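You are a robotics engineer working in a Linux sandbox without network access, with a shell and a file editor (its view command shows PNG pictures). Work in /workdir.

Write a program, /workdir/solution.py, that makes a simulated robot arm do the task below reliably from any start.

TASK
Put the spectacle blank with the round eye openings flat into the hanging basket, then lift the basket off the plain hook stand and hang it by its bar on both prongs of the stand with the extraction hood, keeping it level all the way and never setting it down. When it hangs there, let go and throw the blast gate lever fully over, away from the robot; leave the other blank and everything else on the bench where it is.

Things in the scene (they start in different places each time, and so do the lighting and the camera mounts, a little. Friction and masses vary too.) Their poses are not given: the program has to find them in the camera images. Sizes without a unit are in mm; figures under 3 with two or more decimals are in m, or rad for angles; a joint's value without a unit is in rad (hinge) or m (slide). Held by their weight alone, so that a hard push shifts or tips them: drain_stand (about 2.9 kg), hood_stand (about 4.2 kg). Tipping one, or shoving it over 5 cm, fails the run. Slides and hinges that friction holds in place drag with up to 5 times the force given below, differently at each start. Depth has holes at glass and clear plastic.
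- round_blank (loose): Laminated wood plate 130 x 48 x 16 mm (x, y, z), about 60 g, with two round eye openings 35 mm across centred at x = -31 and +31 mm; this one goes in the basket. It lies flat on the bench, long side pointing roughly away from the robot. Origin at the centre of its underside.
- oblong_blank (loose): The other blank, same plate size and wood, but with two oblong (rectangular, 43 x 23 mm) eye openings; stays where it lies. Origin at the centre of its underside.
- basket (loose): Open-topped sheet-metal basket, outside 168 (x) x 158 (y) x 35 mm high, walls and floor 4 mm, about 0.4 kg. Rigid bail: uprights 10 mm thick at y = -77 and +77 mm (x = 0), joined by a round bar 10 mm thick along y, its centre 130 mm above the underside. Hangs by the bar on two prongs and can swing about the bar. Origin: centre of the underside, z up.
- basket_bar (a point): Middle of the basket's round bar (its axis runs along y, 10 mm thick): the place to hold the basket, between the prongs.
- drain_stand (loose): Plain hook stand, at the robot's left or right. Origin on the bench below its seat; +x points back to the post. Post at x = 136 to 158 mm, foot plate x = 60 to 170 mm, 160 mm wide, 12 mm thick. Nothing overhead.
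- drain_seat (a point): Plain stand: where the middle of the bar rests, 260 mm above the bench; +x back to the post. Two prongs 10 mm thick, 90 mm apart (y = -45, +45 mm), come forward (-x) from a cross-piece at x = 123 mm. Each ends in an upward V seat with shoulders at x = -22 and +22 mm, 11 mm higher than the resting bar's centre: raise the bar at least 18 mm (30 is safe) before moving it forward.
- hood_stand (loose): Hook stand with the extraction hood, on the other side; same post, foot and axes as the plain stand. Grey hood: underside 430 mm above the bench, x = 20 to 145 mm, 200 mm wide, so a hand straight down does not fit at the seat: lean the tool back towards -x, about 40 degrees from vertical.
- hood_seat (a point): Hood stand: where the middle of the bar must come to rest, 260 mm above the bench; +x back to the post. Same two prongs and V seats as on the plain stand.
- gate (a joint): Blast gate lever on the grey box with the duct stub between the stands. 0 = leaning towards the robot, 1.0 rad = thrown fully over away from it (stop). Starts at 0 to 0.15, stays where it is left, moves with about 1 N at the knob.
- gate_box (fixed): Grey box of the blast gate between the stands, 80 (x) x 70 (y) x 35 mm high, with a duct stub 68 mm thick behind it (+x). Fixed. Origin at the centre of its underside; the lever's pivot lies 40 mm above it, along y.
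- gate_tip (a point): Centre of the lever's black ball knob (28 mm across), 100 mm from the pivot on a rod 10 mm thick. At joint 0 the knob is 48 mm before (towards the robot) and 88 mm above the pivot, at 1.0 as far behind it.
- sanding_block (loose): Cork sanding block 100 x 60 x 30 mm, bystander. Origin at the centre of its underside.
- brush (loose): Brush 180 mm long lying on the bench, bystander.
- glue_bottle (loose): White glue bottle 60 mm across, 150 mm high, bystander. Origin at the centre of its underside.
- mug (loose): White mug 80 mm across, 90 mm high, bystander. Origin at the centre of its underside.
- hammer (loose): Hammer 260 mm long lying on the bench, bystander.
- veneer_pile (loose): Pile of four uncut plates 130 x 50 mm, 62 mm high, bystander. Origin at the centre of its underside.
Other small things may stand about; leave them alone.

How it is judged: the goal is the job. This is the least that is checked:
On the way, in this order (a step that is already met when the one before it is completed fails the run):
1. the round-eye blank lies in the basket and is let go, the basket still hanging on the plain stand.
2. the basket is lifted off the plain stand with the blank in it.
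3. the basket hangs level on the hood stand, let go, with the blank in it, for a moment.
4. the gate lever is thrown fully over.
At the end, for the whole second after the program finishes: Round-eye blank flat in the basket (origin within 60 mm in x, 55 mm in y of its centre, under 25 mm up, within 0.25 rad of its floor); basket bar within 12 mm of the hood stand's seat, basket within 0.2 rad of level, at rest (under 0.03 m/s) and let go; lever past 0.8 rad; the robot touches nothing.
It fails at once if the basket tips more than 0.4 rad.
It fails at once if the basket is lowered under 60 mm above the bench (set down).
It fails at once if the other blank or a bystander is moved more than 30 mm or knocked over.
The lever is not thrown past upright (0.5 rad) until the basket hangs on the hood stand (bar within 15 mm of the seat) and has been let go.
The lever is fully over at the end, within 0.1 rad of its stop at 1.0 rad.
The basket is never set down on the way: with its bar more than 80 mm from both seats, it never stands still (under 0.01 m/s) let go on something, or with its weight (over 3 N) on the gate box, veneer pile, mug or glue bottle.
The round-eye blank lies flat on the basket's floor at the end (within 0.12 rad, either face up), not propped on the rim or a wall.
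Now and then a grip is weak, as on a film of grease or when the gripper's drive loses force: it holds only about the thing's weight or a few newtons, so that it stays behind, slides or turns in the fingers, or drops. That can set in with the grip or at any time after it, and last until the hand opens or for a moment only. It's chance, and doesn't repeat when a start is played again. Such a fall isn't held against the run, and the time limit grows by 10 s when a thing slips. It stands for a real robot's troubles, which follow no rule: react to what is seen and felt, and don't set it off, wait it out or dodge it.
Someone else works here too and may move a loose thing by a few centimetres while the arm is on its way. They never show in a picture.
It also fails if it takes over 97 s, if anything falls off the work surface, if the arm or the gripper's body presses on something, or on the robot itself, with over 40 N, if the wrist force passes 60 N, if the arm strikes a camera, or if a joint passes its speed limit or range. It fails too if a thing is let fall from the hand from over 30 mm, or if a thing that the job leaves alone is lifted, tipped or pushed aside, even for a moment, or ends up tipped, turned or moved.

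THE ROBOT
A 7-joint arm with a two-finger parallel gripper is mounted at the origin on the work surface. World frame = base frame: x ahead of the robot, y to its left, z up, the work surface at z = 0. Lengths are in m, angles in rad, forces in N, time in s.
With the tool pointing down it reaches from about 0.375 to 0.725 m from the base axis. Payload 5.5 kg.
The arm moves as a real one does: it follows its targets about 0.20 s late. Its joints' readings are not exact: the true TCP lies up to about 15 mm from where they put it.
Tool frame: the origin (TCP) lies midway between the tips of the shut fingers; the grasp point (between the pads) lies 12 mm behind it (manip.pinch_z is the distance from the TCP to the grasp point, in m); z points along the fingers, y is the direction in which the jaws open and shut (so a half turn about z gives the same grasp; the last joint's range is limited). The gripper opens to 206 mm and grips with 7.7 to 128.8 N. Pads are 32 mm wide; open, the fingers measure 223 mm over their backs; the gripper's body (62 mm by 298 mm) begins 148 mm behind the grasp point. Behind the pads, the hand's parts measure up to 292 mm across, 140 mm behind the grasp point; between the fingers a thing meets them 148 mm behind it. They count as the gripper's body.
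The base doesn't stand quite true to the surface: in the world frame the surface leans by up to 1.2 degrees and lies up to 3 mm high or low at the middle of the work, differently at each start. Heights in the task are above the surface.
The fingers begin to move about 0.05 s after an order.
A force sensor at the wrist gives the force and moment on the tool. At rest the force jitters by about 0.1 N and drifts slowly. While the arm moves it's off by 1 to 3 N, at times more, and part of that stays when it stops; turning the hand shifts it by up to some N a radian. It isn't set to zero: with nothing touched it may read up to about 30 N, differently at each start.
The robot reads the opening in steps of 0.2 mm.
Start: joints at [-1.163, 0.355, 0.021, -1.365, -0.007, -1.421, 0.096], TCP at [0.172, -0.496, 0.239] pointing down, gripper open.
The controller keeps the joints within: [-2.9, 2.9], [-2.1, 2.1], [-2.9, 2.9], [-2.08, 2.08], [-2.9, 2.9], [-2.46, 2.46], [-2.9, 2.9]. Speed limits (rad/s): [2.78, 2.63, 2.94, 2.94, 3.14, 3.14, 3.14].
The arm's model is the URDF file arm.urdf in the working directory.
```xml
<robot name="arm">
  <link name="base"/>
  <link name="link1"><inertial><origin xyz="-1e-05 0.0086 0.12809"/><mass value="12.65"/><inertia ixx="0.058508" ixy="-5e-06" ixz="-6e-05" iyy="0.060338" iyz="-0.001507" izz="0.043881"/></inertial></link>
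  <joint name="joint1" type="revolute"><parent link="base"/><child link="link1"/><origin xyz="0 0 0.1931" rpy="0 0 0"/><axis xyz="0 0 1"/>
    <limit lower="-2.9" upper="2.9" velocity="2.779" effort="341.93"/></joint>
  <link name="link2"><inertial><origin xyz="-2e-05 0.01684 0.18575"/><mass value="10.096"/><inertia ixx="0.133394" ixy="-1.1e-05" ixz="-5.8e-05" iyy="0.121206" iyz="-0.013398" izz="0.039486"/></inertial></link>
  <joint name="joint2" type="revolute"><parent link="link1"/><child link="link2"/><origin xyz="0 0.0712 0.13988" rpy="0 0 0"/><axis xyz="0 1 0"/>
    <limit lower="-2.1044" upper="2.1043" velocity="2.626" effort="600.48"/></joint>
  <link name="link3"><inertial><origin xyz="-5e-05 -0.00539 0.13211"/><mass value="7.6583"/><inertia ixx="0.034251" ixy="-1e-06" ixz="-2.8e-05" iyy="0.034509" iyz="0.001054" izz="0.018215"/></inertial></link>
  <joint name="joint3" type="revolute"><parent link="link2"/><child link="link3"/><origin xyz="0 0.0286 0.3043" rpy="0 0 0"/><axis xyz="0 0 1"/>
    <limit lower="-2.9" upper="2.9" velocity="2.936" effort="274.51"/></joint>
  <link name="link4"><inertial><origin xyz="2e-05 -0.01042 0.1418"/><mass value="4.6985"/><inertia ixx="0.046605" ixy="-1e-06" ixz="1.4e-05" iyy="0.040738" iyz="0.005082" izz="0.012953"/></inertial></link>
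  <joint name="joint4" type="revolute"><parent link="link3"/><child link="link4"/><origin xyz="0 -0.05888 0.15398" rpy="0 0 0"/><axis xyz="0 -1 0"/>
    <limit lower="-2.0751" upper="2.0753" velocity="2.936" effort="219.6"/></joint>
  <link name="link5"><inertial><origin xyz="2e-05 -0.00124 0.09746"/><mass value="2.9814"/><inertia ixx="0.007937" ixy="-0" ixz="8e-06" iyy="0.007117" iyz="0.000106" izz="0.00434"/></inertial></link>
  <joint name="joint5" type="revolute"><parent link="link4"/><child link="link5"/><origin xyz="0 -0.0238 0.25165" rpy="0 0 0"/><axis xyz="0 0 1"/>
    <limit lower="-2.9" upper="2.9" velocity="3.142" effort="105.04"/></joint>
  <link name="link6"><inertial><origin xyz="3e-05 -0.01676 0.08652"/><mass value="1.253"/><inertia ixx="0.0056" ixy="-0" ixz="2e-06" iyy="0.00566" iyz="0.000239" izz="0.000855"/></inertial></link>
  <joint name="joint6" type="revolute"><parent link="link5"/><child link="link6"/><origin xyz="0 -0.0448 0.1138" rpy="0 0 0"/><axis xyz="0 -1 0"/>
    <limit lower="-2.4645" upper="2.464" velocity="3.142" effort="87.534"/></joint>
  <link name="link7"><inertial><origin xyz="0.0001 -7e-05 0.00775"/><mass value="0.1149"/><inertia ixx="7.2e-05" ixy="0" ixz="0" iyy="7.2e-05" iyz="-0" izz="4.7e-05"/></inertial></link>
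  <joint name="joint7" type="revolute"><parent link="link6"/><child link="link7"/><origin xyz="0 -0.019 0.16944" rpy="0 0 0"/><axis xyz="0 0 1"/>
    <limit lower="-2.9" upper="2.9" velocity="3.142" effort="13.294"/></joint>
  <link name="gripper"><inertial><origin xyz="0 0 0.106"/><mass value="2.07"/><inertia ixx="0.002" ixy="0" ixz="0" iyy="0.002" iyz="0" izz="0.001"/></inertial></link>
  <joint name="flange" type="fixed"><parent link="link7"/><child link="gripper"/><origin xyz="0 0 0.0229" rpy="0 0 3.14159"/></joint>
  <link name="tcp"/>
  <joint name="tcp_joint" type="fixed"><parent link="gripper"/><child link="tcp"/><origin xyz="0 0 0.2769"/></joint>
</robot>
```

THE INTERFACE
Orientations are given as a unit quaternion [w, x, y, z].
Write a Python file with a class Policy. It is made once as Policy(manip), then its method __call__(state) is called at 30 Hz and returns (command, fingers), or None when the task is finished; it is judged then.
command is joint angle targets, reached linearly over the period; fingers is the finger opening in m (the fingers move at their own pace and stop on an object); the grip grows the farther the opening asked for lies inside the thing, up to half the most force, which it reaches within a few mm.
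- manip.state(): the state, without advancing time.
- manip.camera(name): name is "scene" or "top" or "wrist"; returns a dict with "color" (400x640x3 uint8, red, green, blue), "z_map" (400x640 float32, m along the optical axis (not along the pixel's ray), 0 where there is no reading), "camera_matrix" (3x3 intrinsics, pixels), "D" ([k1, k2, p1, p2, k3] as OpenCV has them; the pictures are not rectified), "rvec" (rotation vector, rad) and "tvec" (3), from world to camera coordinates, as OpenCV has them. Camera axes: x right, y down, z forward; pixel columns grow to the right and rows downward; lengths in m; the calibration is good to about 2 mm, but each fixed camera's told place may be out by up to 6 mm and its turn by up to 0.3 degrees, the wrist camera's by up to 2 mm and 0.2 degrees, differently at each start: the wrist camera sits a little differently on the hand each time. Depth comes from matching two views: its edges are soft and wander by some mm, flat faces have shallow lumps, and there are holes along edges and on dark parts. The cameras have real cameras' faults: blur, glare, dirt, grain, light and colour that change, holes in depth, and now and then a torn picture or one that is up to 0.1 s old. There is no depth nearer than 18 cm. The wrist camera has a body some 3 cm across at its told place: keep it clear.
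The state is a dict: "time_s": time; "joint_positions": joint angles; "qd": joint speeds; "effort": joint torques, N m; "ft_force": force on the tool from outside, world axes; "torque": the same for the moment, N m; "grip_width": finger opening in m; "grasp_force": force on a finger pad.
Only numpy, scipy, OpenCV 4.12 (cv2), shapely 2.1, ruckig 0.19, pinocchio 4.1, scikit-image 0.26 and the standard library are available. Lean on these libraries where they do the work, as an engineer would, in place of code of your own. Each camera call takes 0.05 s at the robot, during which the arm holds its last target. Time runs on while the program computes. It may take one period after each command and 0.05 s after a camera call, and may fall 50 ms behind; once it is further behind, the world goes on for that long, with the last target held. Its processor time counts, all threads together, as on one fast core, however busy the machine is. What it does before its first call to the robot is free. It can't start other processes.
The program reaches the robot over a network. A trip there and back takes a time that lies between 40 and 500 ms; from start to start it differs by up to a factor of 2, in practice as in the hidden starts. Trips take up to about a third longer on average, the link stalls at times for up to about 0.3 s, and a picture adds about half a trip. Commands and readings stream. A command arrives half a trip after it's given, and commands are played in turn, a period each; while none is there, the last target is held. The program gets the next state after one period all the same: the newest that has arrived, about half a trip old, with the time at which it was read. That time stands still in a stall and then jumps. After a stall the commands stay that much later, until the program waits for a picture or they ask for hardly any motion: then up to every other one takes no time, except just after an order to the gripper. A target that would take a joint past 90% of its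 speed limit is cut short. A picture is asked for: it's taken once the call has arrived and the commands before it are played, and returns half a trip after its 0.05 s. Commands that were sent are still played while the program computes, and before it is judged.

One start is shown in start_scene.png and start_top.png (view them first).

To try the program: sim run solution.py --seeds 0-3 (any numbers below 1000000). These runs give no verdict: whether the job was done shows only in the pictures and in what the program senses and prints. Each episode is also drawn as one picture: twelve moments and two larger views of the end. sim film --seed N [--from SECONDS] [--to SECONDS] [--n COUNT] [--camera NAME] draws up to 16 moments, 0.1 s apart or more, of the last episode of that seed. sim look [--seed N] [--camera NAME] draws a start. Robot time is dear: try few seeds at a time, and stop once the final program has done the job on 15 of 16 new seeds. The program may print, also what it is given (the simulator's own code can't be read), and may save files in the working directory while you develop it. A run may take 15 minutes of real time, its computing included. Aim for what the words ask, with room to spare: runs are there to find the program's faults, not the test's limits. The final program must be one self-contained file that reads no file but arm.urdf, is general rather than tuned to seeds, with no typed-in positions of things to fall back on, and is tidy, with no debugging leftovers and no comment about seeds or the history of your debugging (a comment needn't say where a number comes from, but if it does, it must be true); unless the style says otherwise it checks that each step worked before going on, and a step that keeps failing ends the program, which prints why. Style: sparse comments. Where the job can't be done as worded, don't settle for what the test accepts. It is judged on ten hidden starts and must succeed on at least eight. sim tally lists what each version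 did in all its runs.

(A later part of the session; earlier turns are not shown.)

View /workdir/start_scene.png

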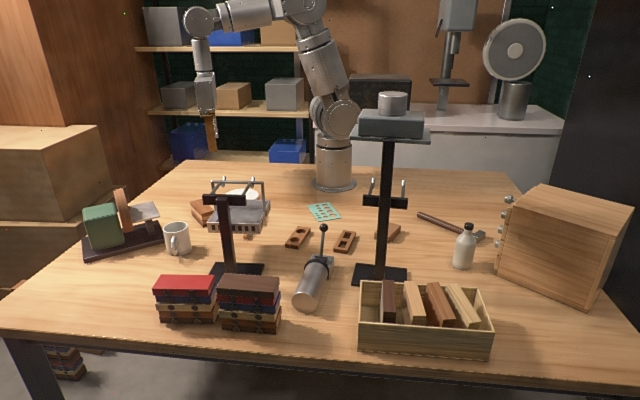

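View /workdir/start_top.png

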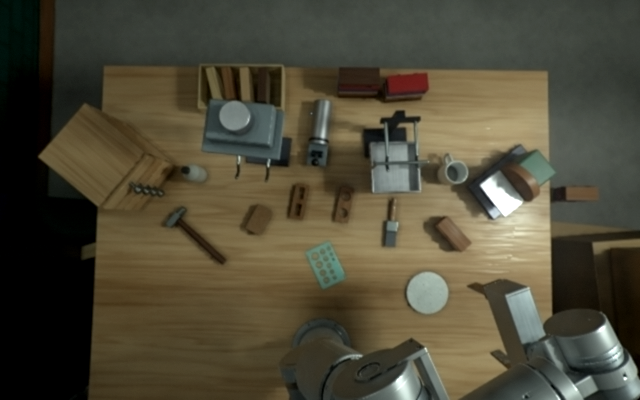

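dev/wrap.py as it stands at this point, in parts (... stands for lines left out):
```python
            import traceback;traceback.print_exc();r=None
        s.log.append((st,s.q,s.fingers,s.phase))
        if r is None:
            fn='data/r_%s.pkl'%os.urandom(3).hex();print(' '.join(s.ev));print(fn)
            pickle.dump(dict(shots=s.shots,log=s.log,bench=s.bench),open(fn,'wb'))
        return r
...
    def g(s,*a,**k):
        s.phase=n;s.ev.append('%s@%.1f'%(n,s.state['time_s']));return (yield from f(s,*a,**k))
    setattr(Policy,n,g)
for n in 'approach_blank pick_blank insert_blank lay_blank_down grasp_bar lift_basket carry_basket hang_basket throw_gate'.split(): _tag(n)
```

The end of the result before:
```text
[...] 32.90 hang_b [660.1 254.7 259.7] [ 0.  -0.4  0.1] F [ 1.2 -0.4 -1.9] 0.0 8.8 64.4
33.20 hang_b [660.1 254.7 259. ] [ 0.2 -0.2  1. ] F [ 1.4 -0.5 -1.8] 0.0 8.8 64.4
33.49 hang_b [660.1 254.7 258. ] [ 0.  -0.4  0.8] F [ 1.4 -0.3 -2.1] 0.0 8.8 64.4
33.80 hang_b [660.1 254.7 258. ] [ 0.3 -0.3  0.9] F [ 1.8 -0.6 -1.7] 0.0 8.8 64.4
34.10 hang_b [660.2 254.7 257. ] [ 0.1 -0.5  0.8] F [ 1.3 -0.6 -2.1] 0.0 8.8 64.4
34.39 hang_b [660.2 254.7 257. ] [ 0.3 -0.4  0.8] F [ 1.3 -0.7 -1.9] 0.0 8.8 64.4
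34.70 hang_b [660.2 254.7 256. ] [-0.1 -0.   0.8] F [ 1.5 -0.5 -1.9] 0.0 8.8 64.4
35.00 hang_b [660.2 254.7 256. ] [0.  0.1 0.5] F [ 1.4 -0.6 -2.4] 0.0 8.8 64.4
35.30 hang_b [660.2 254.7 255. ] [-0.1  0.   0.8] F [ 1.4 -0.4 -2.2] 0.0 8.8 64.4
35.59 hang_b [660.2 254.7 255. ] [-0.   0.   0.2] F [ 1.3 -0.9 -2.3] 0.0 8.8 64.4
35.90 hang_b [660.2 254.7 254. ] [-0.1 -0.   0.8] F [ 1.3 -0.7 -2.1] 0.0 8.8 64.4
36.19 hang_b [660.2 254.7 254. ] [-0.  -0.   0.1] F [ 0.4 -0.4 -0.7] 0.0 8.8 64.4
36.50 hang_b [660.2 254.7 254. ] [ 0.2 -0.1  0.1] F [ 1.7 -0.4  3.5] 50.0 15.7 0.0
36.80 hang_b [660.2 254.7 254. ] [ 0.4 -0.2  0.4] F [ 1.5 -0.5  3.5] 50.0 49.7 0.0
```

```bash
cd /workdir; python - <<'E'
s=open('solution.py').read()
import re
s=re.sub(r"HOOD_STAND = .*\n","",s).replace("HOOD_STAND","STAND")
s=s.replace("        if seen > 0.1:\n            self.hood","        if seen > 0.3:\n            self.hood")
s=s.replace("frame((0, 0, 0.002)) @ bar_grip()","frame((0, 0, 0.001)) @ bar_grip()")
s=s.replace("step=0.001):","step=0.0015):").replace("stop - 0.003","stop - 0.0015").replace("self.gate[:3, 0], 0.007, 5.0","self.gate[:3, 0], 0.006, 5.0")
s=s.replace("print(inv(self.hood) @ self.basket @ frame((0, 0, BAR_Z)))","print((inv(self.hood) @ self.basket @ frame((0, 0, BAR_Z)))[:3,3], self.hand[2,3])")
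s=s.replace('''        print("touched", touched)
        yield from self.leave_bar()''','''        print("touched", touched, (inv(seat)@self.hand@inv(now))[:3,3])
        yield from self.leave_bar()''')
open('solution.py','w').write(s)
E
sed -i 's/HOOD_STAND/STAND/' dev/t2.py; python dev/t2.py 770f74 7588d9 | grep hang;  bash dev/go.sh 2-7
```

```text
27.8 hang_basket seat [ 627.7 -222.8  261.8  -35.3   17.3   -6.7] 0.62 above bench -1.2 eye [  66.2    3.7 -257.7]
38.0 hang_basket seat [ 627.3 -223.2  261.8  -31.3   17.6   -6.8] 0.63 above bench -1.2 eye [  67.4    4.2 -257.7]
29.0 hang_basket seat [643.2 256.7 269.6  63.   -5.    5.8] 0.58 above bench -1.3 eye [  67.6    3.8 -257.9]
39.4 hang_basket seat [643.5 256.4 269.7  64.1  -4.9   5.7] 0.62 above bench -1.2 eye [  67.9    3.6 -257.7]
seed 2: ran (50.13 s, 1.36 s of it while the program computed)
  peaks (forces smoothed over 0.04 s; joint_speed as a share of its limit): {'wrist_N': 16.12, 'joint_speed': 0.54}; upsets: ['round_blank was moved 19 mm at 3.8 s']
  printed:
    touched True [0. 0. 0.]
    [ 0.0001 -0.0003  0.261 ] 0.3153426558530462
    touched True
    angle 0.9899999999999994
    Job done.
    approach_blank@0.0 pick_blank@6.5 insert_blank@10.2 grasp_bar@18.3 lift_basket@23.7 carry_basket@25.2 hang_basket@30.2 throw_gate@38.5
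    data/r_1d44e1.pkl
seed 3: ran (47.04 s, 1.3 s of it while the program computed)
  peaks (forces smoothed over 0.04 s; joint_speed as a share of its limit): {'wrist_N': 13.4, 'joint_speed': 0.54}; upsets: ['round_blank was moved 25 mm at 2.0 s']
  printed:
    touched True [-0. -0.  0.]
    [ 0.0003 -0.0007  0.2609] 0.30726669029600007
    touched True
    angle 0.9999999999999994
    Job done.
    approach_blank@0.0 pick_blank@4.8 insert_blank@8.3 grasp_bar@16.5 lift_basket@22.0 carry_basket@23.4 hang_basket@27.6 throw_gate@35.7
    data/r_d03379.pkl
seed 4: ran (47.31 s, 1.32 s of it while the program computed)
  peaks (forces smoothed over 0.04 s; joint_speed as a share of its limit): {'wrist_N': 15.27, 'joint_speed': 0.54}
  printed:
    touched True [0. 0. 0.]
    [-0.0002 -0.0001  0.2606] 0.31257500194840815
    touched True
    angle 0.9899999999999994
    Job done.
    approach_blank@0.0 pick_blank@4.9 insert_blank@8.4 grasp_bar@16.4 lift_basket@21.9 carry_basket@23.3 hang_basket@28.2 throw_gate@36.5
    data/r_449018.pkl
seed 5: ran (47.16 s, 1.32 s of it while the program computed)
  peaks (forces smoothed over 0.04 s; joint_speed as a share of its limit): {'wrist_N': 15.63, 'joint_speed': 0.54}
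  printed:
    touched True [0. 0. 0.]
    [ 0.0005 -0.0007  0.261 ] 0.3058740119612853
    touched True
    angle 0.9999999999999994
    Job done.
    approach_blank@0.0 pick_blank@4.8 insert_blank@8.3 grasp_bar@16.4 lift_basket@21.9 carry_basket@23.2 hang_basket@27.5 throw_gate@35.6
    data/r_939a2b.pkl
seed 6: ran (48.38 s, 1.15 s of it while the program computed)
  peaks (forces smoothed over 0.04 s; joint_speed as a share of its limit): {'wrist_N': 15.98, 'joint_speed': 0.54}
  printed:
    touched True [-0.  0. -0.]
    [-0.0003 -0.      0.2604] 0.31529396346471483
    touched True
    angle 0.9899999999999994
    Job done.
    approach_blank@0.0 pick_blank@5.0 insert_blank@8.5 grasp_bar@16.6 lift_basket@22.1 carry_basket@23.5 hang_basket@28.5 throw_gate@36.7
    data/r_cd50d7.pkl
seed 7: ran (46.96 s, 1.34 s of it while the program computed)
  peaks (forces smoothed over 0.04 s; joint_speed as a share of its limit): {'wrist_N': 15.17, 'joint_speed': 0.54}
  printed:
    touched True [ 0. -0.  0.]
    [ 0.0001 -0.0001  0.2609] 0.3095315902794661
    touched True
    angle 0.9899999999999994
    Job done.
    approach_blank@0.0 pick_blank@4.7 insert_blank@8.3 grasp_bar@16.3 lift_basket@21.7 carry_basket@23.1 hang_basket@27.4 throw_gate@35.6
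    data/r_fd8bfb.pkl
seed 2 drawn, picture: /workdir/pics/film_22_2.png
seed 3 drawn, picture: /workdir/pics/film_22_3.png
seed 4 drawn, picture: /workdir/pics/film_22_4.png
seed 5 drawn, picture: /workdir/pics/film_22_5.png
seed 6 drawn, picture: /workdir/pics/film_22_6.png
seed 7 drawn, picture: /workdir/pics/film_22_7.png
6 run
```

```bash
cd /workdir; cp solution.py dev/v1_solution.py; python - <<'E'
s=open('solution.py').read()
def rep(a,b):
    global s
    assert s.count(a)==1,(a,s.count(a));s=s.replace(a,b)
def between(a,b,new):
    global s
    i=s.index(a);j=s.index(b,i) if b else len(s);s=s[:i]+new+s[j:]
rep("BLANK_OPENING, BAR_OPENING = 0.1, 0.05\n","BLANK_OPENING, BAR_OPENING, FIRM_GRIP = 0.12, 0.05, 20.0\n")
between("def bar_frame","def bar_grip",'''def bar_frame(basket, bench, keep=0.0):
    """Frame at the middle of the bar, keeping at most so much of the basket's swing."""
    T = basket @ frame((0, 0, BAR_Z))
    up = T[:3, :3].T @ bench[:3, 2]
    swing = np.arctan2(up[0], up[2])
    return T @ frame(pitch=swing - np.clip(swing, -keep, keep))


''')
between("    def step(self, q, T, pull)","    def line(",'''    def step(self, q, T, wanted=None):
        """One Newton step towards T; the spare freedom goes towards `wanted` and off the limits."""
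        J = pin.computeFrameJacobian(self.model, self.data, q, self.tcp, pin.LOCAL_WORLD_ALIGNED)
        now = self.fk(q)
        error = np.r_[T[:3, 3] - now[:3, 3], pin.log3(T[:3, :3] @ now[:3, :3].T)]
        pull = np.zeros(7)
        if wanted is not None:
            pull = wanted - q - 3 * np.sign(q) * np.maximum(abs(q) - Q_MAX + 0.1, 0)
        dq = pull + J.T @ np.linalg.solve(J @ J.T + 1e-6 * np.eye(6), error - J @ pull)
        return q + dq * min(1, 0.25 / (abs(dq).max() + 1e-9)), np.linalg.norm(error)

    def polish(self, q, T):
        for _ in range(3):
            q, error = self.step(q, T)
        return q if error < 5e-4 and (abs(q) < Q_MAX).all() else None

    def ik(self, T, q, elbow):
        for _ in range(70):
            q, _ = self.step(q, T, np.r_[q[0], elbow, q[3:]])
        return self.polish(q, T)

''')
between("                q, error = self.step(q, T, q0 + s","            path.append(q)",'''                q, _ = self.step(q, T, q0 + s * (q1 - q0))
            q = self.polish(q, T)
            if q is None:
                raise Failure("a path is out of reach")
''')
rep("GATE = np.vstack","HOOD = np.vstack([box((20, 145), (-100, 100), (430, 442)), box((45, 140), (-85, 85), (442, 492))])\nGATE = np.vstack")
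rep("BAR_MAP = (0.108, 0.15,","BAR_MAP = (0.108, 0.16,")
rep("PLATE_MAP = ","RIM_MAP = (0.022, 0.07, [(-0.088, 0.088, -0.083, 0.083, 1), (-0.076, 0.076, -0.071, 0.071, 0)])\nPLATE_MAP = ")
rep('''    p = apply(inv(T), view.points)
    p = p[(abs(p[:, 0]) < 0.074) & (abs(p[:, 1]) < 0.034) & (p[:, 2] < 0.028) & (p[:, 2] > -0.01)]
''','''    p, eye = apply(inv(T), view.points), apply(inv(T), view.eye)
    p = eye + (p - eye) * (eye[2] / (eye[2] - np.minimum(p[:, 2:], 0)))
    p = p[(abs(p[:, 0]) < 0.074) & (abs(p[:, 1]) < 0.034) & (p[:, 2] < 0.028)]
''')
between("def find_round_blank","def lever_angle",'''def flat_plates(view, around, reach):
    return [T for T, score in search(view, around, [PLATE_MAP], reach, ALL_YAWS, count=4) if score > 0.3]


def propped_plates(view, around, reach):
    plates = []
    for T, score in search(view, around, [(0.009, 0.075, PLATE_MAP[2])], reach, ALL_YAWS, count=4):
        p = apply(inv(T), view.points)
        z = p[(plate_distance(p[:, :2], True) < 0) & (p[:, 2] > 0.009) & (p[:, 2] < 0.075), 2]
        if score > 0.3 and len(z):
            plates.append(register(view, BLANK, T @ frame((0, 0, np.median(z) - 0.016)))[0])
    return plates


def round_one(view, plates):
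    options = []
    for guess in plates:
        T, misfit = fit_plate(view, guess, True)
        if misfit < min(0.25, 0.85 * fit_plate(view, T, False)[1]):
            options.append((misfit, T))
    return facing_away(min(options, key=lambda o: o[0])[1]) if options else None


def lies_flat_in(view, basket):
    """Whether a face shows one blank's thickness above the floor, with next to nothing higher."""
    p = apply(inv(basket), view.points) - (0, 0, FLOOR_Z)
    p = p[(abs(p[:, 0]) < 0.074) & (abs(p[:, 1]) < 0.067)]
    face, higher = (len(np.unique(np.rint(p[(p[:, 2] > low) & (p[:, 2] < high), :2] / 0.003), axis=0))
                    for low, high in ((0.013, 0.019), (0.022, 0.06)))
    return face > 150 and higher < 0.4 * face


''')
between("# ---------------------------------------------------------------- the job",None,'''# ---------------------------------------------------------------- the job

class Policy:
    def __init__(self, manip):
        self.manip, self.arm = manip, Arm()
        self.state = manip.state()
        self.q = np.array(self.state["joint_positions"], float)
        self.fingers, self.elbow, self.held_width = 0.2, ELBOW_OUT, None
        self.forces, self.stands = [], {}
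        self.blank_turn = 0.0
        self.job = self.run()

    def __call__(self, state):
        self.state = state
        self.forces = self.forces[-3:] + [np.array(state["ft_force"])]
        return next(self.job, None)

    def run(self):
        try:
            self.survey()
            for step in (self.load_basket, self.move_basket, self.throw_gate):
                yield from self.repeat(step)
            print("Job done.")
        except (Failure, Setback) as reason:
            print(f"Stopped: {reason}.")

    def repeat(self, step):
        for _ in range(TRIES):
            try:
                return (yield from step())
            except Setback as reason:
                print(f"{self.state['time_s']:.1f} s, {step.__name__}: {reason}.")
        raise Failure(f"{step.__name__} failed {TRIES} times")

    # -- moving and sensing

    @property
    def hand(self):
        return self.arm.fk(self.q)

    @property
    def force(self):
        return np.mean(self.forces, axis=0)

    def hold(self, seconds):
        for _ in range(round(seconds / DT)):
            yield self.q, self.fingers

    def settle(self, seconds):
        """Holds still until the readings are this much newer than the last order's arrival."""
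        until = self.state["time_s"] + self.trip + seconds
        while self.state["time_s"] < until:
            yield self.q, self.fingers

    def dropped(self):
        return self.held_width is not None and self.state["grip_width"] < self.held_width / 2

    def check_hold(self):
        if self.dropped():
            self.held_width = None
            raise Setback("the load slipped out of the fingers")

    def move(self, *poses, speed=0.35, turn_speed=1.3, ramp=0.5, limit=25.0):
        """Stops if the load is lost; backs off if the force changes by more than the limit."""
        path = self.arm.trajectory(self.q, poses, self.elbow, speed, turn_speed, ramp)
        start = self.force
        for i, self.q in enumerate(path):
            yield self.q, self.fingers
            if self.dropped() or np.linalg.norm(self.force - start) > limit:
                braking = np.minimum(i + np.cumsum([0.8, 0.6, 0.4, 0.2]), len(path) - 1)
                for k in braking:
                    self.q = np.array([np.interp(k, np.arange(len(path)), joint) for joint in path.T])
                    yield self.q, self.fingers
                self.check_hold()
                for self.q in path[int(braking[-1])::-1]:
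                    yield self.q, self.fingers
                raise Setback("bumped into something")

    def feel(self, direction, travel, threshold, step=0.0015):
        """Steps along the direction until something pushes back."""
        yield from self.settle(0.35)
        start = self.force
        for _ in range(round(travel / step)):
            yield from self.move(frame(direction * step) @ self.hand, ramp=0.1)
            yield from self.settle(0.25)
            if (start - self.force) @ direction > threshold:
                return

    def release(self, opening):
        self.fingers, self.held_width = opening, None
        for _ in range(45):
            yield self.q, self.fingers
            if self.state["grip_width"] > opening - 0.004:
                break

    def grasp(self, width):
        self.fingers = 0.0
        for _ in range(45):
            yield self.q, self.fingers
            if self.state["grasp_force"] > FIRM_GRIP:
                break
        yield from self.hold(0.2)
        if abs(self.state["grip_width"] - width) > 0.004 or self.state["grasp_force"] < FIRM_GRIP:
            raise Setback("no firm grip")
        self.held_width = width

    def look(self):
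        yield from self.hold(0.5)
        view = View(self.manip.camera("wrist"))
        self.state = self.manip.state()
        self.check_hold()
        view.drop_fingers(self.hand, self.state["grip_width"])
        view.bench = fit_bench(view, self.bench, (0.02, 0.008, 0.004, 0.003, 0.002))
        return view

    def measure(self, what, *finders):
        """Looks until every finder succeeds on one view, and returns that view."""
        for _ in range(3):
            view = yield from self.look()
            if all(find(view) for find in finders):
                return view
        raise Setback(f"cannot see {what}")

    # -- finding things

    def survey(self):
        for _ in range(TRIES):
            before = self.manip.state()["time_s"]
            view = View(self.manip.camera("top"))
            self.trip = np.clip(self.manip.state()["time_s"] - before, 0.15, 0.6)
            self.bench = fit_bench(view, np.eye(4), (0.035, 0.015, 0.008, 0.005, 0.004, 0.004))
            ahead = self.bench @ frame((0.55, 0, 0))
            hanging = ahead @ frame((0, 0, SEAT_Z - BAR_Z))
            (self.basket, a), = search(view, hanging, [BAR_MAP, TRAY_MAP], 0.4, NEAR_YAWS, 0.005)
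            (hood, b), = search(view, ahead, [PRONGS_MAP, HOOD_MAP], 0.4, NEAR_YAWS, 0.005)
            self.stands = {"plain": upright(self.basket, self.bench, 0), "hood": hood}
            between = self.between_stands(0)
            (self.gate, c), = search(view, between, [GATE_MAP], 0.18, NEAR_YAWS, 0.005)
            plates = search(view, between @ frame((-0.1, 0, 0)), [PLATE_MAP], 0.16, NEAR_YAWS, 0.005, 2)
            self.blank_area = frame(np.mean([T[:3, 3] for T, _ in plates], axis=0))
            if min(a, b, c, plates[0][1]) > 0.3:
                return
        raise Failure("the stands, the gate or the blanks are not to be seen")

    def between_stands(self, height):
        return upright(frame(np.mean([T[:3, 3] for T in self.stands.values()], axis=0)), self.bench, height)

    def seat(self, name):
        return self.stands[name] @ frame((0, 0, SEAT_Z))

    def nearest_stand(self):
        return min(self.stands, key=lambda name: gap(self.stands[name], self.basket))

    def bar_from_seat(self, name):
        return gap(self.basket @ frame((0, 0, BAR_Z)), self.seat(name))

    def basket_hangs(self):
        return (inv(self.bench) @ self.basket)[2, 3] > 0.1

    def find_blank(self, view, around, reach):
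        on_bench = upright(around, view.bench, 0)
        blank = round_one(view, flat_plates(view, on_bench, reach))
        for height in (0, SEAT_Z - BAR_Z + FLOOR_Z):
            if blank is None:
                blank = round_one(view, propped_plates(view, on_bench @ frame((0, 0, height)), reach))
        if blank is not None:
            self.blank = blank
        return blank is not None

    def find_basket(self, view):
        fits = [(0, None)]
        for height, outline in ((SEAT_Z - BAR_Z, TRAY_MAP), (0, RIM_MAP)):
            (guess, score), = search(view, upright(self.basket, view.bench, height), [BAR_MAP, outline], 0.15, NEAR_YAWS)
            if score > 0.25 and fits[-1][0] < 0.3:
                fits.append(register(view, BASKET, guess)[::-1])
        seen, T = max(fits, key=lambda fit: fit[0])
        if seen > 0.2:
            self.basket = facing_away(T)
        return seen > 0.2

    def find_stand(self, view, name):
        (guess, _), = search(view, upright(self.stands[name], view.bench, 0), [PRONGS_MAP], 0.07, NEAR_YAWS)
        T, seen = register(view, STAND, guess, free=(0, 1, 2, 5))
        if seen > 0.25:
            self.stands[name] = T
        return seen > 0.25

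    def find_gate(self, view):
        (guess, _), = search(view, upright(self.gate, view.bench, 0), [GATE_MAP], 0.04, NEAR_YAWS)
        T, seen = register(view, GATE, guess, free=(0, 1, 2, 5))
        self.lever = lever_angle(view, T) if seen > 0.25 else None
        if self.lever is not None:
            self.gate = T
        return self.lever is not None

    # -- the blank; a grip is the hand's pose in the frame of what it holds

    def load_basket(self):
        self.elbow = ELBOW_OUT
        grip = yield from self.approach_blank()
        try:
            yield from self.pick_blank(grip)
            yield from self.insert_blank(grip)
        except Setback:
            yield from self.give_up_blank(grip)
            if not self.over_basket():
                raise
        yield from self.measure("the blank lying flat in the basket",
                                self.find_basket, lambda view: lies_flat_in(view, self.basket))

    def over_basket(self):
        x, y, z = (inv(self.basket) @ self.hand)[:3, 3]
        return abs(x) < 0.2 and abs(y) < 0.09 and z > 0

    def approach_blank(self):
        area = upright(frame(self.blank_area[:3, 3]), self.bench, 0)
        overview = area @ tool((-0.06, 0, 0.22))
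        yield from self.move(overview, speed=0.45, ramp=0.6)
        self.fingers = 0.2
        view = yield from self.measure("the round-eye blank", lambda view: self.find_blank(view, area, 0.22))
        for _ in range(TRIES):
            grip, self.fingers = self.choose_grip(view)
            last = self.blank
            yield from self.move(*self.way_down(backed(last @ grip, 0.06)))
            view = yield from self.measure("the round-eye blank", lambda view: self.find_blank(view, last, 0.07))
            if gap(self.blank, last) < 0.012:
                return grip
        raise Setback("the blank keeps moving")

    def way_down(self, goal):
        """Keeps the fingers from cutting across the basket on the way to a pose beside it."""
        if self.hand[2, 3] - goal[2, 3] > 0.08 and np.linalg.norm((self.hand - goal)[:2, 3]) > 0.12:
            return backed(goal, 0.1), goal
        return goal,

    def choose_grip(self, view):
        """Grip and opening: near the blank's middle, but clear of the basket and the rest."""
        p = apply(inv(self.blank), view.points[::2])
        p = np.vstack([p[box_distance(p[:, :2], (0.065, 0.024)) > 0.006],
                       apply(inv(self.blank) @ self.basket, BASKET[::5, :3])])
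        obstacles = p[(p[:, 2] > 0.005) & (np.linalg.norm(p, axis=1) < 0.35)]
        options = []
        for x, degrees in ((-0.02, 15), (-0.02, 20), (-0.03, 20), (-0.03, 25), (-0.03, 12),
                           (-0.045, 15), (-0.045, 25), (-0.045, 5), (-0.03, 0)):
            lean = np.radians(degrees)
            grip = tool((x, 0, 0.003 + 0.016 * np.sin(lean)), lean)
            if self.arm.ik(self.blank @ grip, self.q, self.elbow) is not None:
                for opening in (BLANK_OPENING, 0.09, 0.064):
                    options.append((hand_clearance(obstacles, grip, opening), grip, opening))
                    if options[-1][0] > 0.022:
                        return grip, opening
        room, grip, opening = max(options, key=lambda o: o[0], default=(0, None, None))
        if room < 0.007:
            raise Failure("there is no room to grasp the blank")
        return grip, opening

    def pick_blank(self, grip):
        hand, self.opening, self.blank_turn = self.blank @ grip, self.fingers, 0.0
        if abs((inv(self.bench) @ self.blank)[2, 3]) < 0.02:
            self.free_spot = upright(self.blank, self.bench, (inv(self.bench) @ self.blank)[2, 3])
        yield from self.move(backed(hand, 0.02), hand, speed=0.08, ramp=0.4, limit=12)
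        yield from self.hold(0.25)
        yield from self.grasp(0.048)
        yield from self.move(backed(hand, 0.035), speed=0.15, ramp=0.4)
        self.held_blank((yield from self.look()), grip, 0.12)

    def held_blank(self, view, grip, most_turn):
        """The grip as it is now. Raises a setback if the blank has slipped too far."""
        pads, seen = self.hand @ inv(grip) @ frame(grip[:3, 3]), 0
        for turn in (0, 0.3, 0.6, 0.9, 1.2):
            guess = pads @ frame(pitch=turn) @ frame(-grip[:3, 3])
            fit = register(view, BLANK, guess, free=(0, 1, 2, 4), gates=(0.012, 0.007, 0.004, 0.003))
            if fit[1] > seen:
                held, seen = fit
            if seen > 0.4:
                break
        # A blank hanging straight down shows the camera only its edge.
        self.blank_turn = np.pi / 2
        if seen > 0.2:
            now = inv(held) @ self.hand
            self.blank_turn = tilt(now @ inv(grip))
            if self.blank_turn < most_turn and gap(now, grip) < 0.008:
                return now
        raise Setback("the blank turned or slid in the fingers")

    def midway(self, height):
        """The free space between the stands, in front of the gate."""
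        middle = self.between_stands(height)
        return middle @ frame((self.gate[0, 3] - 0.2 - middle[0, 3], 0, 0))

    def insert_blank(self, grip):
        way = [] if self.over_basket() else [self.midway(0.1), self.midway(0.19)]
        way.append(upright(self.basket, self.bench) @ frame((-0.12, 0, 0.065)))
        yield from self.move(*[T @ grip for T in way], speed=0.25)
        now = self.held_blank((yield from self.measure("the basket", self.find_basket)), grip, 0.3)
        basket = upright(self.basket, self.bench)
        yield from self.move(basket @ frame((-0.09, 0, 0.052)) @ now, basket @ frame((-0.01, 0, 0.047)) @ now,
                             speed=0.11, ramp=0.35, limit=10)
        now = self.held_blank((yield from self.look()), grip, 0.35)
        lowest = min(0, apply(now, np.array([-0.016, 0, 0]))[2])
        yield from self.move(basket @ frame((-0.004, 0, FLOOR_Z + 0.002 - lowest)) @ now, speed=0.08, ramp=0.35, limit=10)
        yield from self.hold(0.35)
        yield from self.release(0.06)
        yield from self.withdraw_from_basket()

    def withdraw_from_basket(self):
        height = (inv(self.basket) @ self.hand)[2, 3]
        yield from self.move(backed(self.hand, max(0.01, 0.16 - height)), speed=0.2)
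        self.fingers = BLANK_OPENING
        self.blank_area = self.basket @ frame((-0.1, 0, 0))

    def give_up_blank(self, grip):
        """Leaves the hand empty and clear, and notes where to look for the blank."""
        if self.held_width is not None:
            try:
                yield from self.lay_blank_down(grip)
            except Setback:
                if self.held_width is not None and self.hand[2, 3] > self.free_spot[2, 3] + 0.1:
                    raise Failure("cannot put the blank down") from None
        if self.over_basket():
            yield from self.release(0.06)
            yield from self.withdraw_from_basket()
        else:
            yield from self.release(self.opening)
            self.blank_area = self.hand
            yield from self.move(backed(self.hand, 0.08))

    def lay_blank_down(self, grip):
        """Swings a blank that hangs nose down flat again, with its nose on the bench."""
        nose = 0.065 - grip[0, 3]
        arc = [self.free_spot @ frame((0.5 * nose * (1 - np.cos(a)), 0, nose * np.sin(a))) @ grip
               for a in np.linspace(self.blank_turn, 0, 6)]
        way = []
        if self.over_basket():
            basket = upright(self.basket, self.bench)
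            high = max(0.065, 0.05 + nose * np.sin(self.blank_turn))
            way = [backed(self.hand, max(0, high + 0.01 - (inv(basket) @ self.hand)[2, 3])),
                   basket @ frame((-0.16, 0, high)) @ grip, self.midway(0.22) @ grip]
        if gap(self.hand, arc[0]) > 0.08:
            way.append(self.midway(0.125) @ grip)
        yield from self.move(*way, frame((0, 0, 0.015)) @ arc[0], speed=0.2)
        self.fingers = self.state["grip_width"] - 0.0004
        yield from self.move(*arc, speed=0.06, ramp=0.3, limit=20)
        yield from self.hold(0.3)

    # -- the basket

    def move_basket(self):
        view = yield from self.inspect_basket()
        if not self.basket_hangs():
            # The steep grip needed on the bench does not fit under the hood.
            self.blank_area = self.basket @ frame((-0.1, 0, 0))
            yield from self.transfer("plain", view)
            view = yield from self.inspect_basket()
            if not lies_flat_in(view, self.basket):
                yield from self.repeat(self.load_basket)
                view = yield from self.inspect_basket()
        if self.bar_from_seat("hood") > 0.007:
            yield from self.transfer("hood", view)
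            view = yield from self.inspect_basket()
        if self.bar_from_seat("hood") > 0.007 or tilt(inv(view.bench) @ self.basket) > 0.15:
            raise Setback("the basket does not hang level in the seat")
        if not lies_flat_in(view, self.basket):
            yield from self.measure("the blank lying flat in the basket",
                                    self.find_basket, lambda view: lies_flat_in(view, self.basket))

    @staticmethod
    def viewpoint(bar, grip):
        """In front of a bar or seat, shifted so that the wrist camera sees both its ends."""
        return bar @ frame((-CARRY_BACK, 0.055, CARRY_LIFT)) @ grip

    def inspect_basket(self):
        self.elbow, self.fingers = ELBOW_FAR_OUT, BAR_OPENING
        for _ in range(TRIES):
            last = self.basket
            lean = BAR_LEAN if self.bar_from_seat(self.nearest_stand()) < 0.06 else np.radians(28)
            bar = upright(last @ frame((0, 0, BAR_Z)), self.bench)
            yield from self.move(backed(self.viewpoint(bar, bar_grip(lean)), 0.03))
            view = yield from self.measure("the basket", self.find_basket)
            if gap(self.basket, last) < 0.025:
                if not self.basket_hangs() or self.find_stand(view, self.nearest_stand()):
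                    return view
        raise Setback("cannot make out the basket and its stand")

    def choose_bar_grip(self, bar, leans):
        obstacles = np.vstack([apply(T, STAND[::3, :3]) for T in self.stands.values()]
                              + [apply(self.stands["hood"], HOOD[::3, :3])])
        options = []
        for grip in map(bar_grip, leans):
            if all(self.arm.ik(T @ grip, self.q, self.elbow) is not None for T in (bar, frame((-0.03, 0, 0.02)) @ bar)):
                options.append((hand_clearance(obstacles, bar @ grip, BAR_OPENING), grip))
                if options[-1][0] > 0.015:
                    break
        room, grip = max(options, key=lambda o: o[0], default=(0, None))
        if room < 0.005:
            raise Failure("there is no room to grasp the basket")
        return grip

    def transfer(self, goal, view):
        if goal == "hood":
            bar, leans, self.swing = bar_frame(self.basket, view.bench), (BAR_LEAN, BAR_LEAN + 0.08), 0.05
        else:
            bar, leans, self.swing = self.basket @ frame((0, 0, BAR_Z)), np.radians([35, 30, 40, 25]), 0.5
        self.grip = self.choose_bar_grip(bar, leans)
        try:
            yield from self.grasp_bar(bar)
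            yield from self.lift_basket(bar)
            yield from self.carry_basket(bar, goal)
            yield from self.hang_basket(goal)
        except Setback as reason:
            if self.held_width is not None:
                raise Failure(f"stuck with the basket in the hand: {reason}") from None
            hand = self.arm.fk(np.array(self.state["joint_positions"]))
            self.basket = upright(hand @ inv(self.grip) @ frame((0, 0, -BAR_Z)), self.bench)
            yield from self.leave_bar()
            raise
        self.basket = self.seat(goal) @ frame((0, 0, -BAR_Z))
        yield from self.leave_bar()

    def grasp_bar(self, bar):
        # Aimed a little high, so that closing lifts the bar rather than pressing it into the seat.
        hand = bar @ frame((0, 0, 0.001)) @ self.grip
        yield from self.move(backed(hand, 0.06), speed=0.2, ramp=0.4)
        yield from self.move(hand, speed=0.08, ramp=0.4, limit=10)
        yield from self.hold(0.25)
        yield from self.grasp(0.01)

    def leave_bar(self):
        yield from self.release(BAR_OPENING)
        yield from self.move(backed(self.hand, 0.06), speed=0.15, ramp=0.4)

    def find_held_basket(self, view):
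        T, seen = register(view, BASKET, self.hand @ inv(self.grip) @ frame((0, 0, -BAR_Z)))
        if seen > 0.15:
            self.basket = T
            self.grip = inv(bar_frame(T, view.bench, self.swing)) @ self.hand
        return seen > 0.15

    def lift_basket(self, bar):
        """A short lift first: a basket that slides in the fingers goes back for a new grip."""
        yield from self.move(bar @ frame((0, 0, 0.015)) @ self.grip, speed=0.06, ramp=0.4)
        view = yield from self.measure("the basket in the hand", self.find_held_basket)
        slid = np.linalg.norm(inv(self.grip)[[0, 2], 3] + (0, BAR_DEPTH))
        askew = tilt(inv(view.bench) @ self.basket) > self.swing + 0.04
        if slid > 0.005 or askew or self.state["grasp_force"] < FIRM_GRIP:
            yield from self.move(bar @ frame((0, 0, 0.002)) @ self.grip, speed=0.06, ramp=0.4)
            yield from self.hold(0.3)
            self.held_width = None
            raise Setback("the bar is not held well")

    def carry_basket(self, bar, goal):
        start, end = self.seat(self.nearest_stand()), self.seat(goal)
        local = inv(start) @ bar
        x, y, z = local[:3, 3]
        raised = min(z + CARRY_LIFT, CARRY_LIFT + 0.005)
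        clear = min(x, -CARRY_BACK) if abs(y) < 0.17 else x
        way = [frame((x, y, raised), heading(local)), frame((clear, y, raised), heading(local)),
               frame((clear, y, max(raised, CARRY_LIFT)))]
        yield from self.move(*[start @ T @ self.grip for T in way], speed=0.12, ramp=0.4)
        # Bowing outwards between the stands keeps the wrist far enough from the base.
        way = [self.between_stands(SEAT_Z + CARRY_LIFT + 0.02) @ frame((-0.035, 0, 0))]
        for seat in map(self.seat, self.stands):
            inward = np.sign(way[0][1, 3] - seat[1, 3])
            way.append(seat @ frame((-CARRY_BACK, 0.14 * inward, CARRY_LIFT + 0.01), 0.15 * inward))
        way = sorted((T for T in way if (T[1, 3] - bar[1, 3]) * (end[1, 3] - T[1, 3]) > 0), key=lambda T: -gap(T, end))
        yield from self.move(*[T @ self.grip for T in way], self.viewpoint(end, self.grip),
                             speed=0.2, turn_speed=0.6, ramp=0.7)

    def hang_basket(self, goal):
        for attempt in range(1, TRIES + 1):
            try:
                yield from self.measure("the stand and the basket",
                                        self.find_held_basket, lambda view: self.find_stand(view, goal))
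                seat = self.seat(goal)
                way = [(-CARRY_BACK, 0, CARRY_LIFT), (-0.04, 0, 0.035), (0, 0, 0.033), (0, 0, 0.015)]
                yield from self.move(*[seat @ frame(p) @ self.grip for p in way], speed=0.1, ramp=0.4, limit=10)
                break
            except Setback:
                if self.held_width is None or attempt == TRIES:
                    raise
        try:
            yield from self.move(seat @ frame((0, 0, 0.003)) @ self.grip, speed=0.03, ramp=0.3, limit=10)
            yield from self.feel(-seat[:3, 2], 0.0075, 2.0)
        except Setback:
            # The bar is over the seat and has met it early; the next look shows how it lies.
            pass

    # -- the gate

    def throw_gate(self):
        def pusher(x, y=0.0, z=0.117, lean=0.0):
            return self.gate @ tool((x, y, z), lean, np.pi / 2)

        self.fingers = 0.0
        if self.elbow != ELBOW_UP:
            self.elbow = ELBOW_OUT
            yield from self.move(pusher(-0.16, 0.05, 0.27, 0.35))
            self.elbow = ELBOW_UP
        yield from self.move(pusher(-0.1, 0.05, 0.17))
        yield from self.measure("the gate", self.find_gate)
        # The knob's centre at the stop, less its radius and a finger's thickness.
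        stop = 0.1 * np.sin(0.5) - 0.014 - 0.009
        yield from self.move(pusher(-0.1, 0, 0.125), pusher(-0.085), speed=0.15, ramp=0.4)
        yield from self.move(pusher(stop - 0.0015), speed=0.07, limit=30)
        yield from self.feel(self.gate[:3, 0], 0.006, 4.0)
        yield from self.move(pusher(-0.02, 0, 0.13), pusher(-0.06, 0.05, 0.17), speed=0.15, ramp=0.4, limit=40)
        yield from self.measure("the gate", self.find_gate)
        if self.lever < 0.95:
            raise Setback(f"the lever stands at {self.lever:.2f} rad")
''')
open('solution.py','w').write(s)
w=open('dev/wrap.py').read()
w=w.replace("approach_blank pick_blank","approach_blank inspect_basket give_up_blank pick_blank")
w=w.replace("print(' '.join(s.ev));","print(' '.join(s.ev));print('lever',getattr(s,'lever',None),'bar',(inv(s.seat('hood'))@s.basket@frame((0,0,BAR_Z)))[:3,3]*1000);")
open('dev/wrap.py','w').write(w)
E
cat > dev/t3.py <<'E'
exec(open('solution.py').read())
import pickle,glob,time
arm=Arm()
for f in sorted(glob.glob('data/r_*')):
  d=pickle.load(open(f,'rb'))
  class M:
    def state(s):return d['log'][0][0]
    def camera(s,n):return d['shots'][0][1]
  P=Policy(M());P.survey();out=[]
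  for n,k,st,q,ph in d['shots'][1:]:
    v=View(k);h=arm.fk(q);v.drop_fingers(h,st['grip_width']);v.bench=fit_bench(v,P.bench,(0.02, 0.008, 0.004, 0.003, 0.002))
    if ph[:4]=='appr':
        t=time.process_time();ok=P.find_blank(v,P.blank_area,.22);P.q=q;g,o=P.choose_grip(v);out.append('blank %s %.2f/%.2f x%.3f l%.0f o%.2f t%.1f'%(ok,fit_plate(v,P.blank,True)[1],fit_plate(v,P.blank,False)[1],g[0,3],180-np.degrees(tilt(g)),o,time.process_time()-t))
    if ph[:4] in('inse','gras','hang') and not st['grip_width']<.02:
        if ph[:4]=='hang':P.basket=P.seat('hood')@frame((0,0,-.13))
        ok=P.find_basket(v);p=apply(inv(P.basket), v.points) - (0, 0, FLOOR_Z);p = p[(abs(p[:, 0]) < 0.074) & (abs(p[:, 1]) < 0.067)]
        out.append('%s %s %s'%(ph[:4],ok,[len(np.unique(np.rint(p[(p[:, 2] > low) & (p[:, 2] < high), :2] / 0.003), axis=0)) for low, high in ((0.013, 0.019), (0.022, 0.06))]))
  print(f,' | '.join(out))
E
python dev/t3.py
```

```text
data/r_1d44e1.pkl blank True 0.13/0.28 x-0.020 l20 o0.12 t3.8 | blank True 0.12/0.29 x-0.030 l25 o0.06 t3.6 | blank True 0.13/0.30 x-0.030 l25 o0.06 t2.9 | inse True [12, 65] | inse True [452, 29] | gras True [516, 6] | hang True [520, 9]
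data/r_449018.pkl blank True 0.13/0.29 x-0.020 l15 o0.12 t3.1 | blank True 0.13/0.29 x-0.030 l20 o0.06 t3.4 | inse True [14, 57] | inse True [490, 46] | gras True [536, 18] | hang True [538, 12]
data/r_7588d9.pkl blank True 0.13/0.29 x-0.020 l15 o0.12 t2.8 | blank True 0.11/0.28 x-0.020 l15 o0.06 t2.6 | inse True [17, 77] | inse True [520, 39] | gras True [551, 8] | hang True [530, 4]
data/r_770f74.pkl blank True 0.15/0.29 x-0.020 l15 o0.12 t2.6 | blank True 0.12/0.29 x-0.020 l15 o0.06 t2.4 | inse True [16, 68] | inse True [506, 48] | gras True [535, 8] | hang True [530, 8]
data/r_939a2b.pkl blank True 0.14/0.28 x-0.020 l15 o0.12 t3.0 | blank True 0.11/0.29 x-0.020 l15 o0.06 t3.2 | inse True [15, 62] | inse True [489, 37] | gras True [525, 11] | hang True [524, 16]
data/r_cd50d7.pkl blank True 0.15/0.28 x-0.020 l15 o0.12 t2.9 | blank True 0.12/0.29 x-0.020 l15 o0.06 t2.7 | inse True [18, 73] | inse True [513, 52] | gras True [534, 9] | hang True [534, 6]
data/r_d03379.pkl blank True 0.14/0.28 x-0.020 l15 o0.12 t3.0 | blank True 0.12/0.29 x-0.020 l15 o0.06 t3.0 | inse True [17, 59] | inse True [511, 49] | gras True [520, 8] | hang True [519, 6]
data/r_fd8bfb.pkl blank True 0.14/0.28 x-0.020 l15 o0.09 t2.4 | blank True 0.10/0.29 x-0.030 l20 o0.06 t2.8 | inse True [15, 62] | inse True [500, 29] | gras True [546, 10] | hang True [537, 10]
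```

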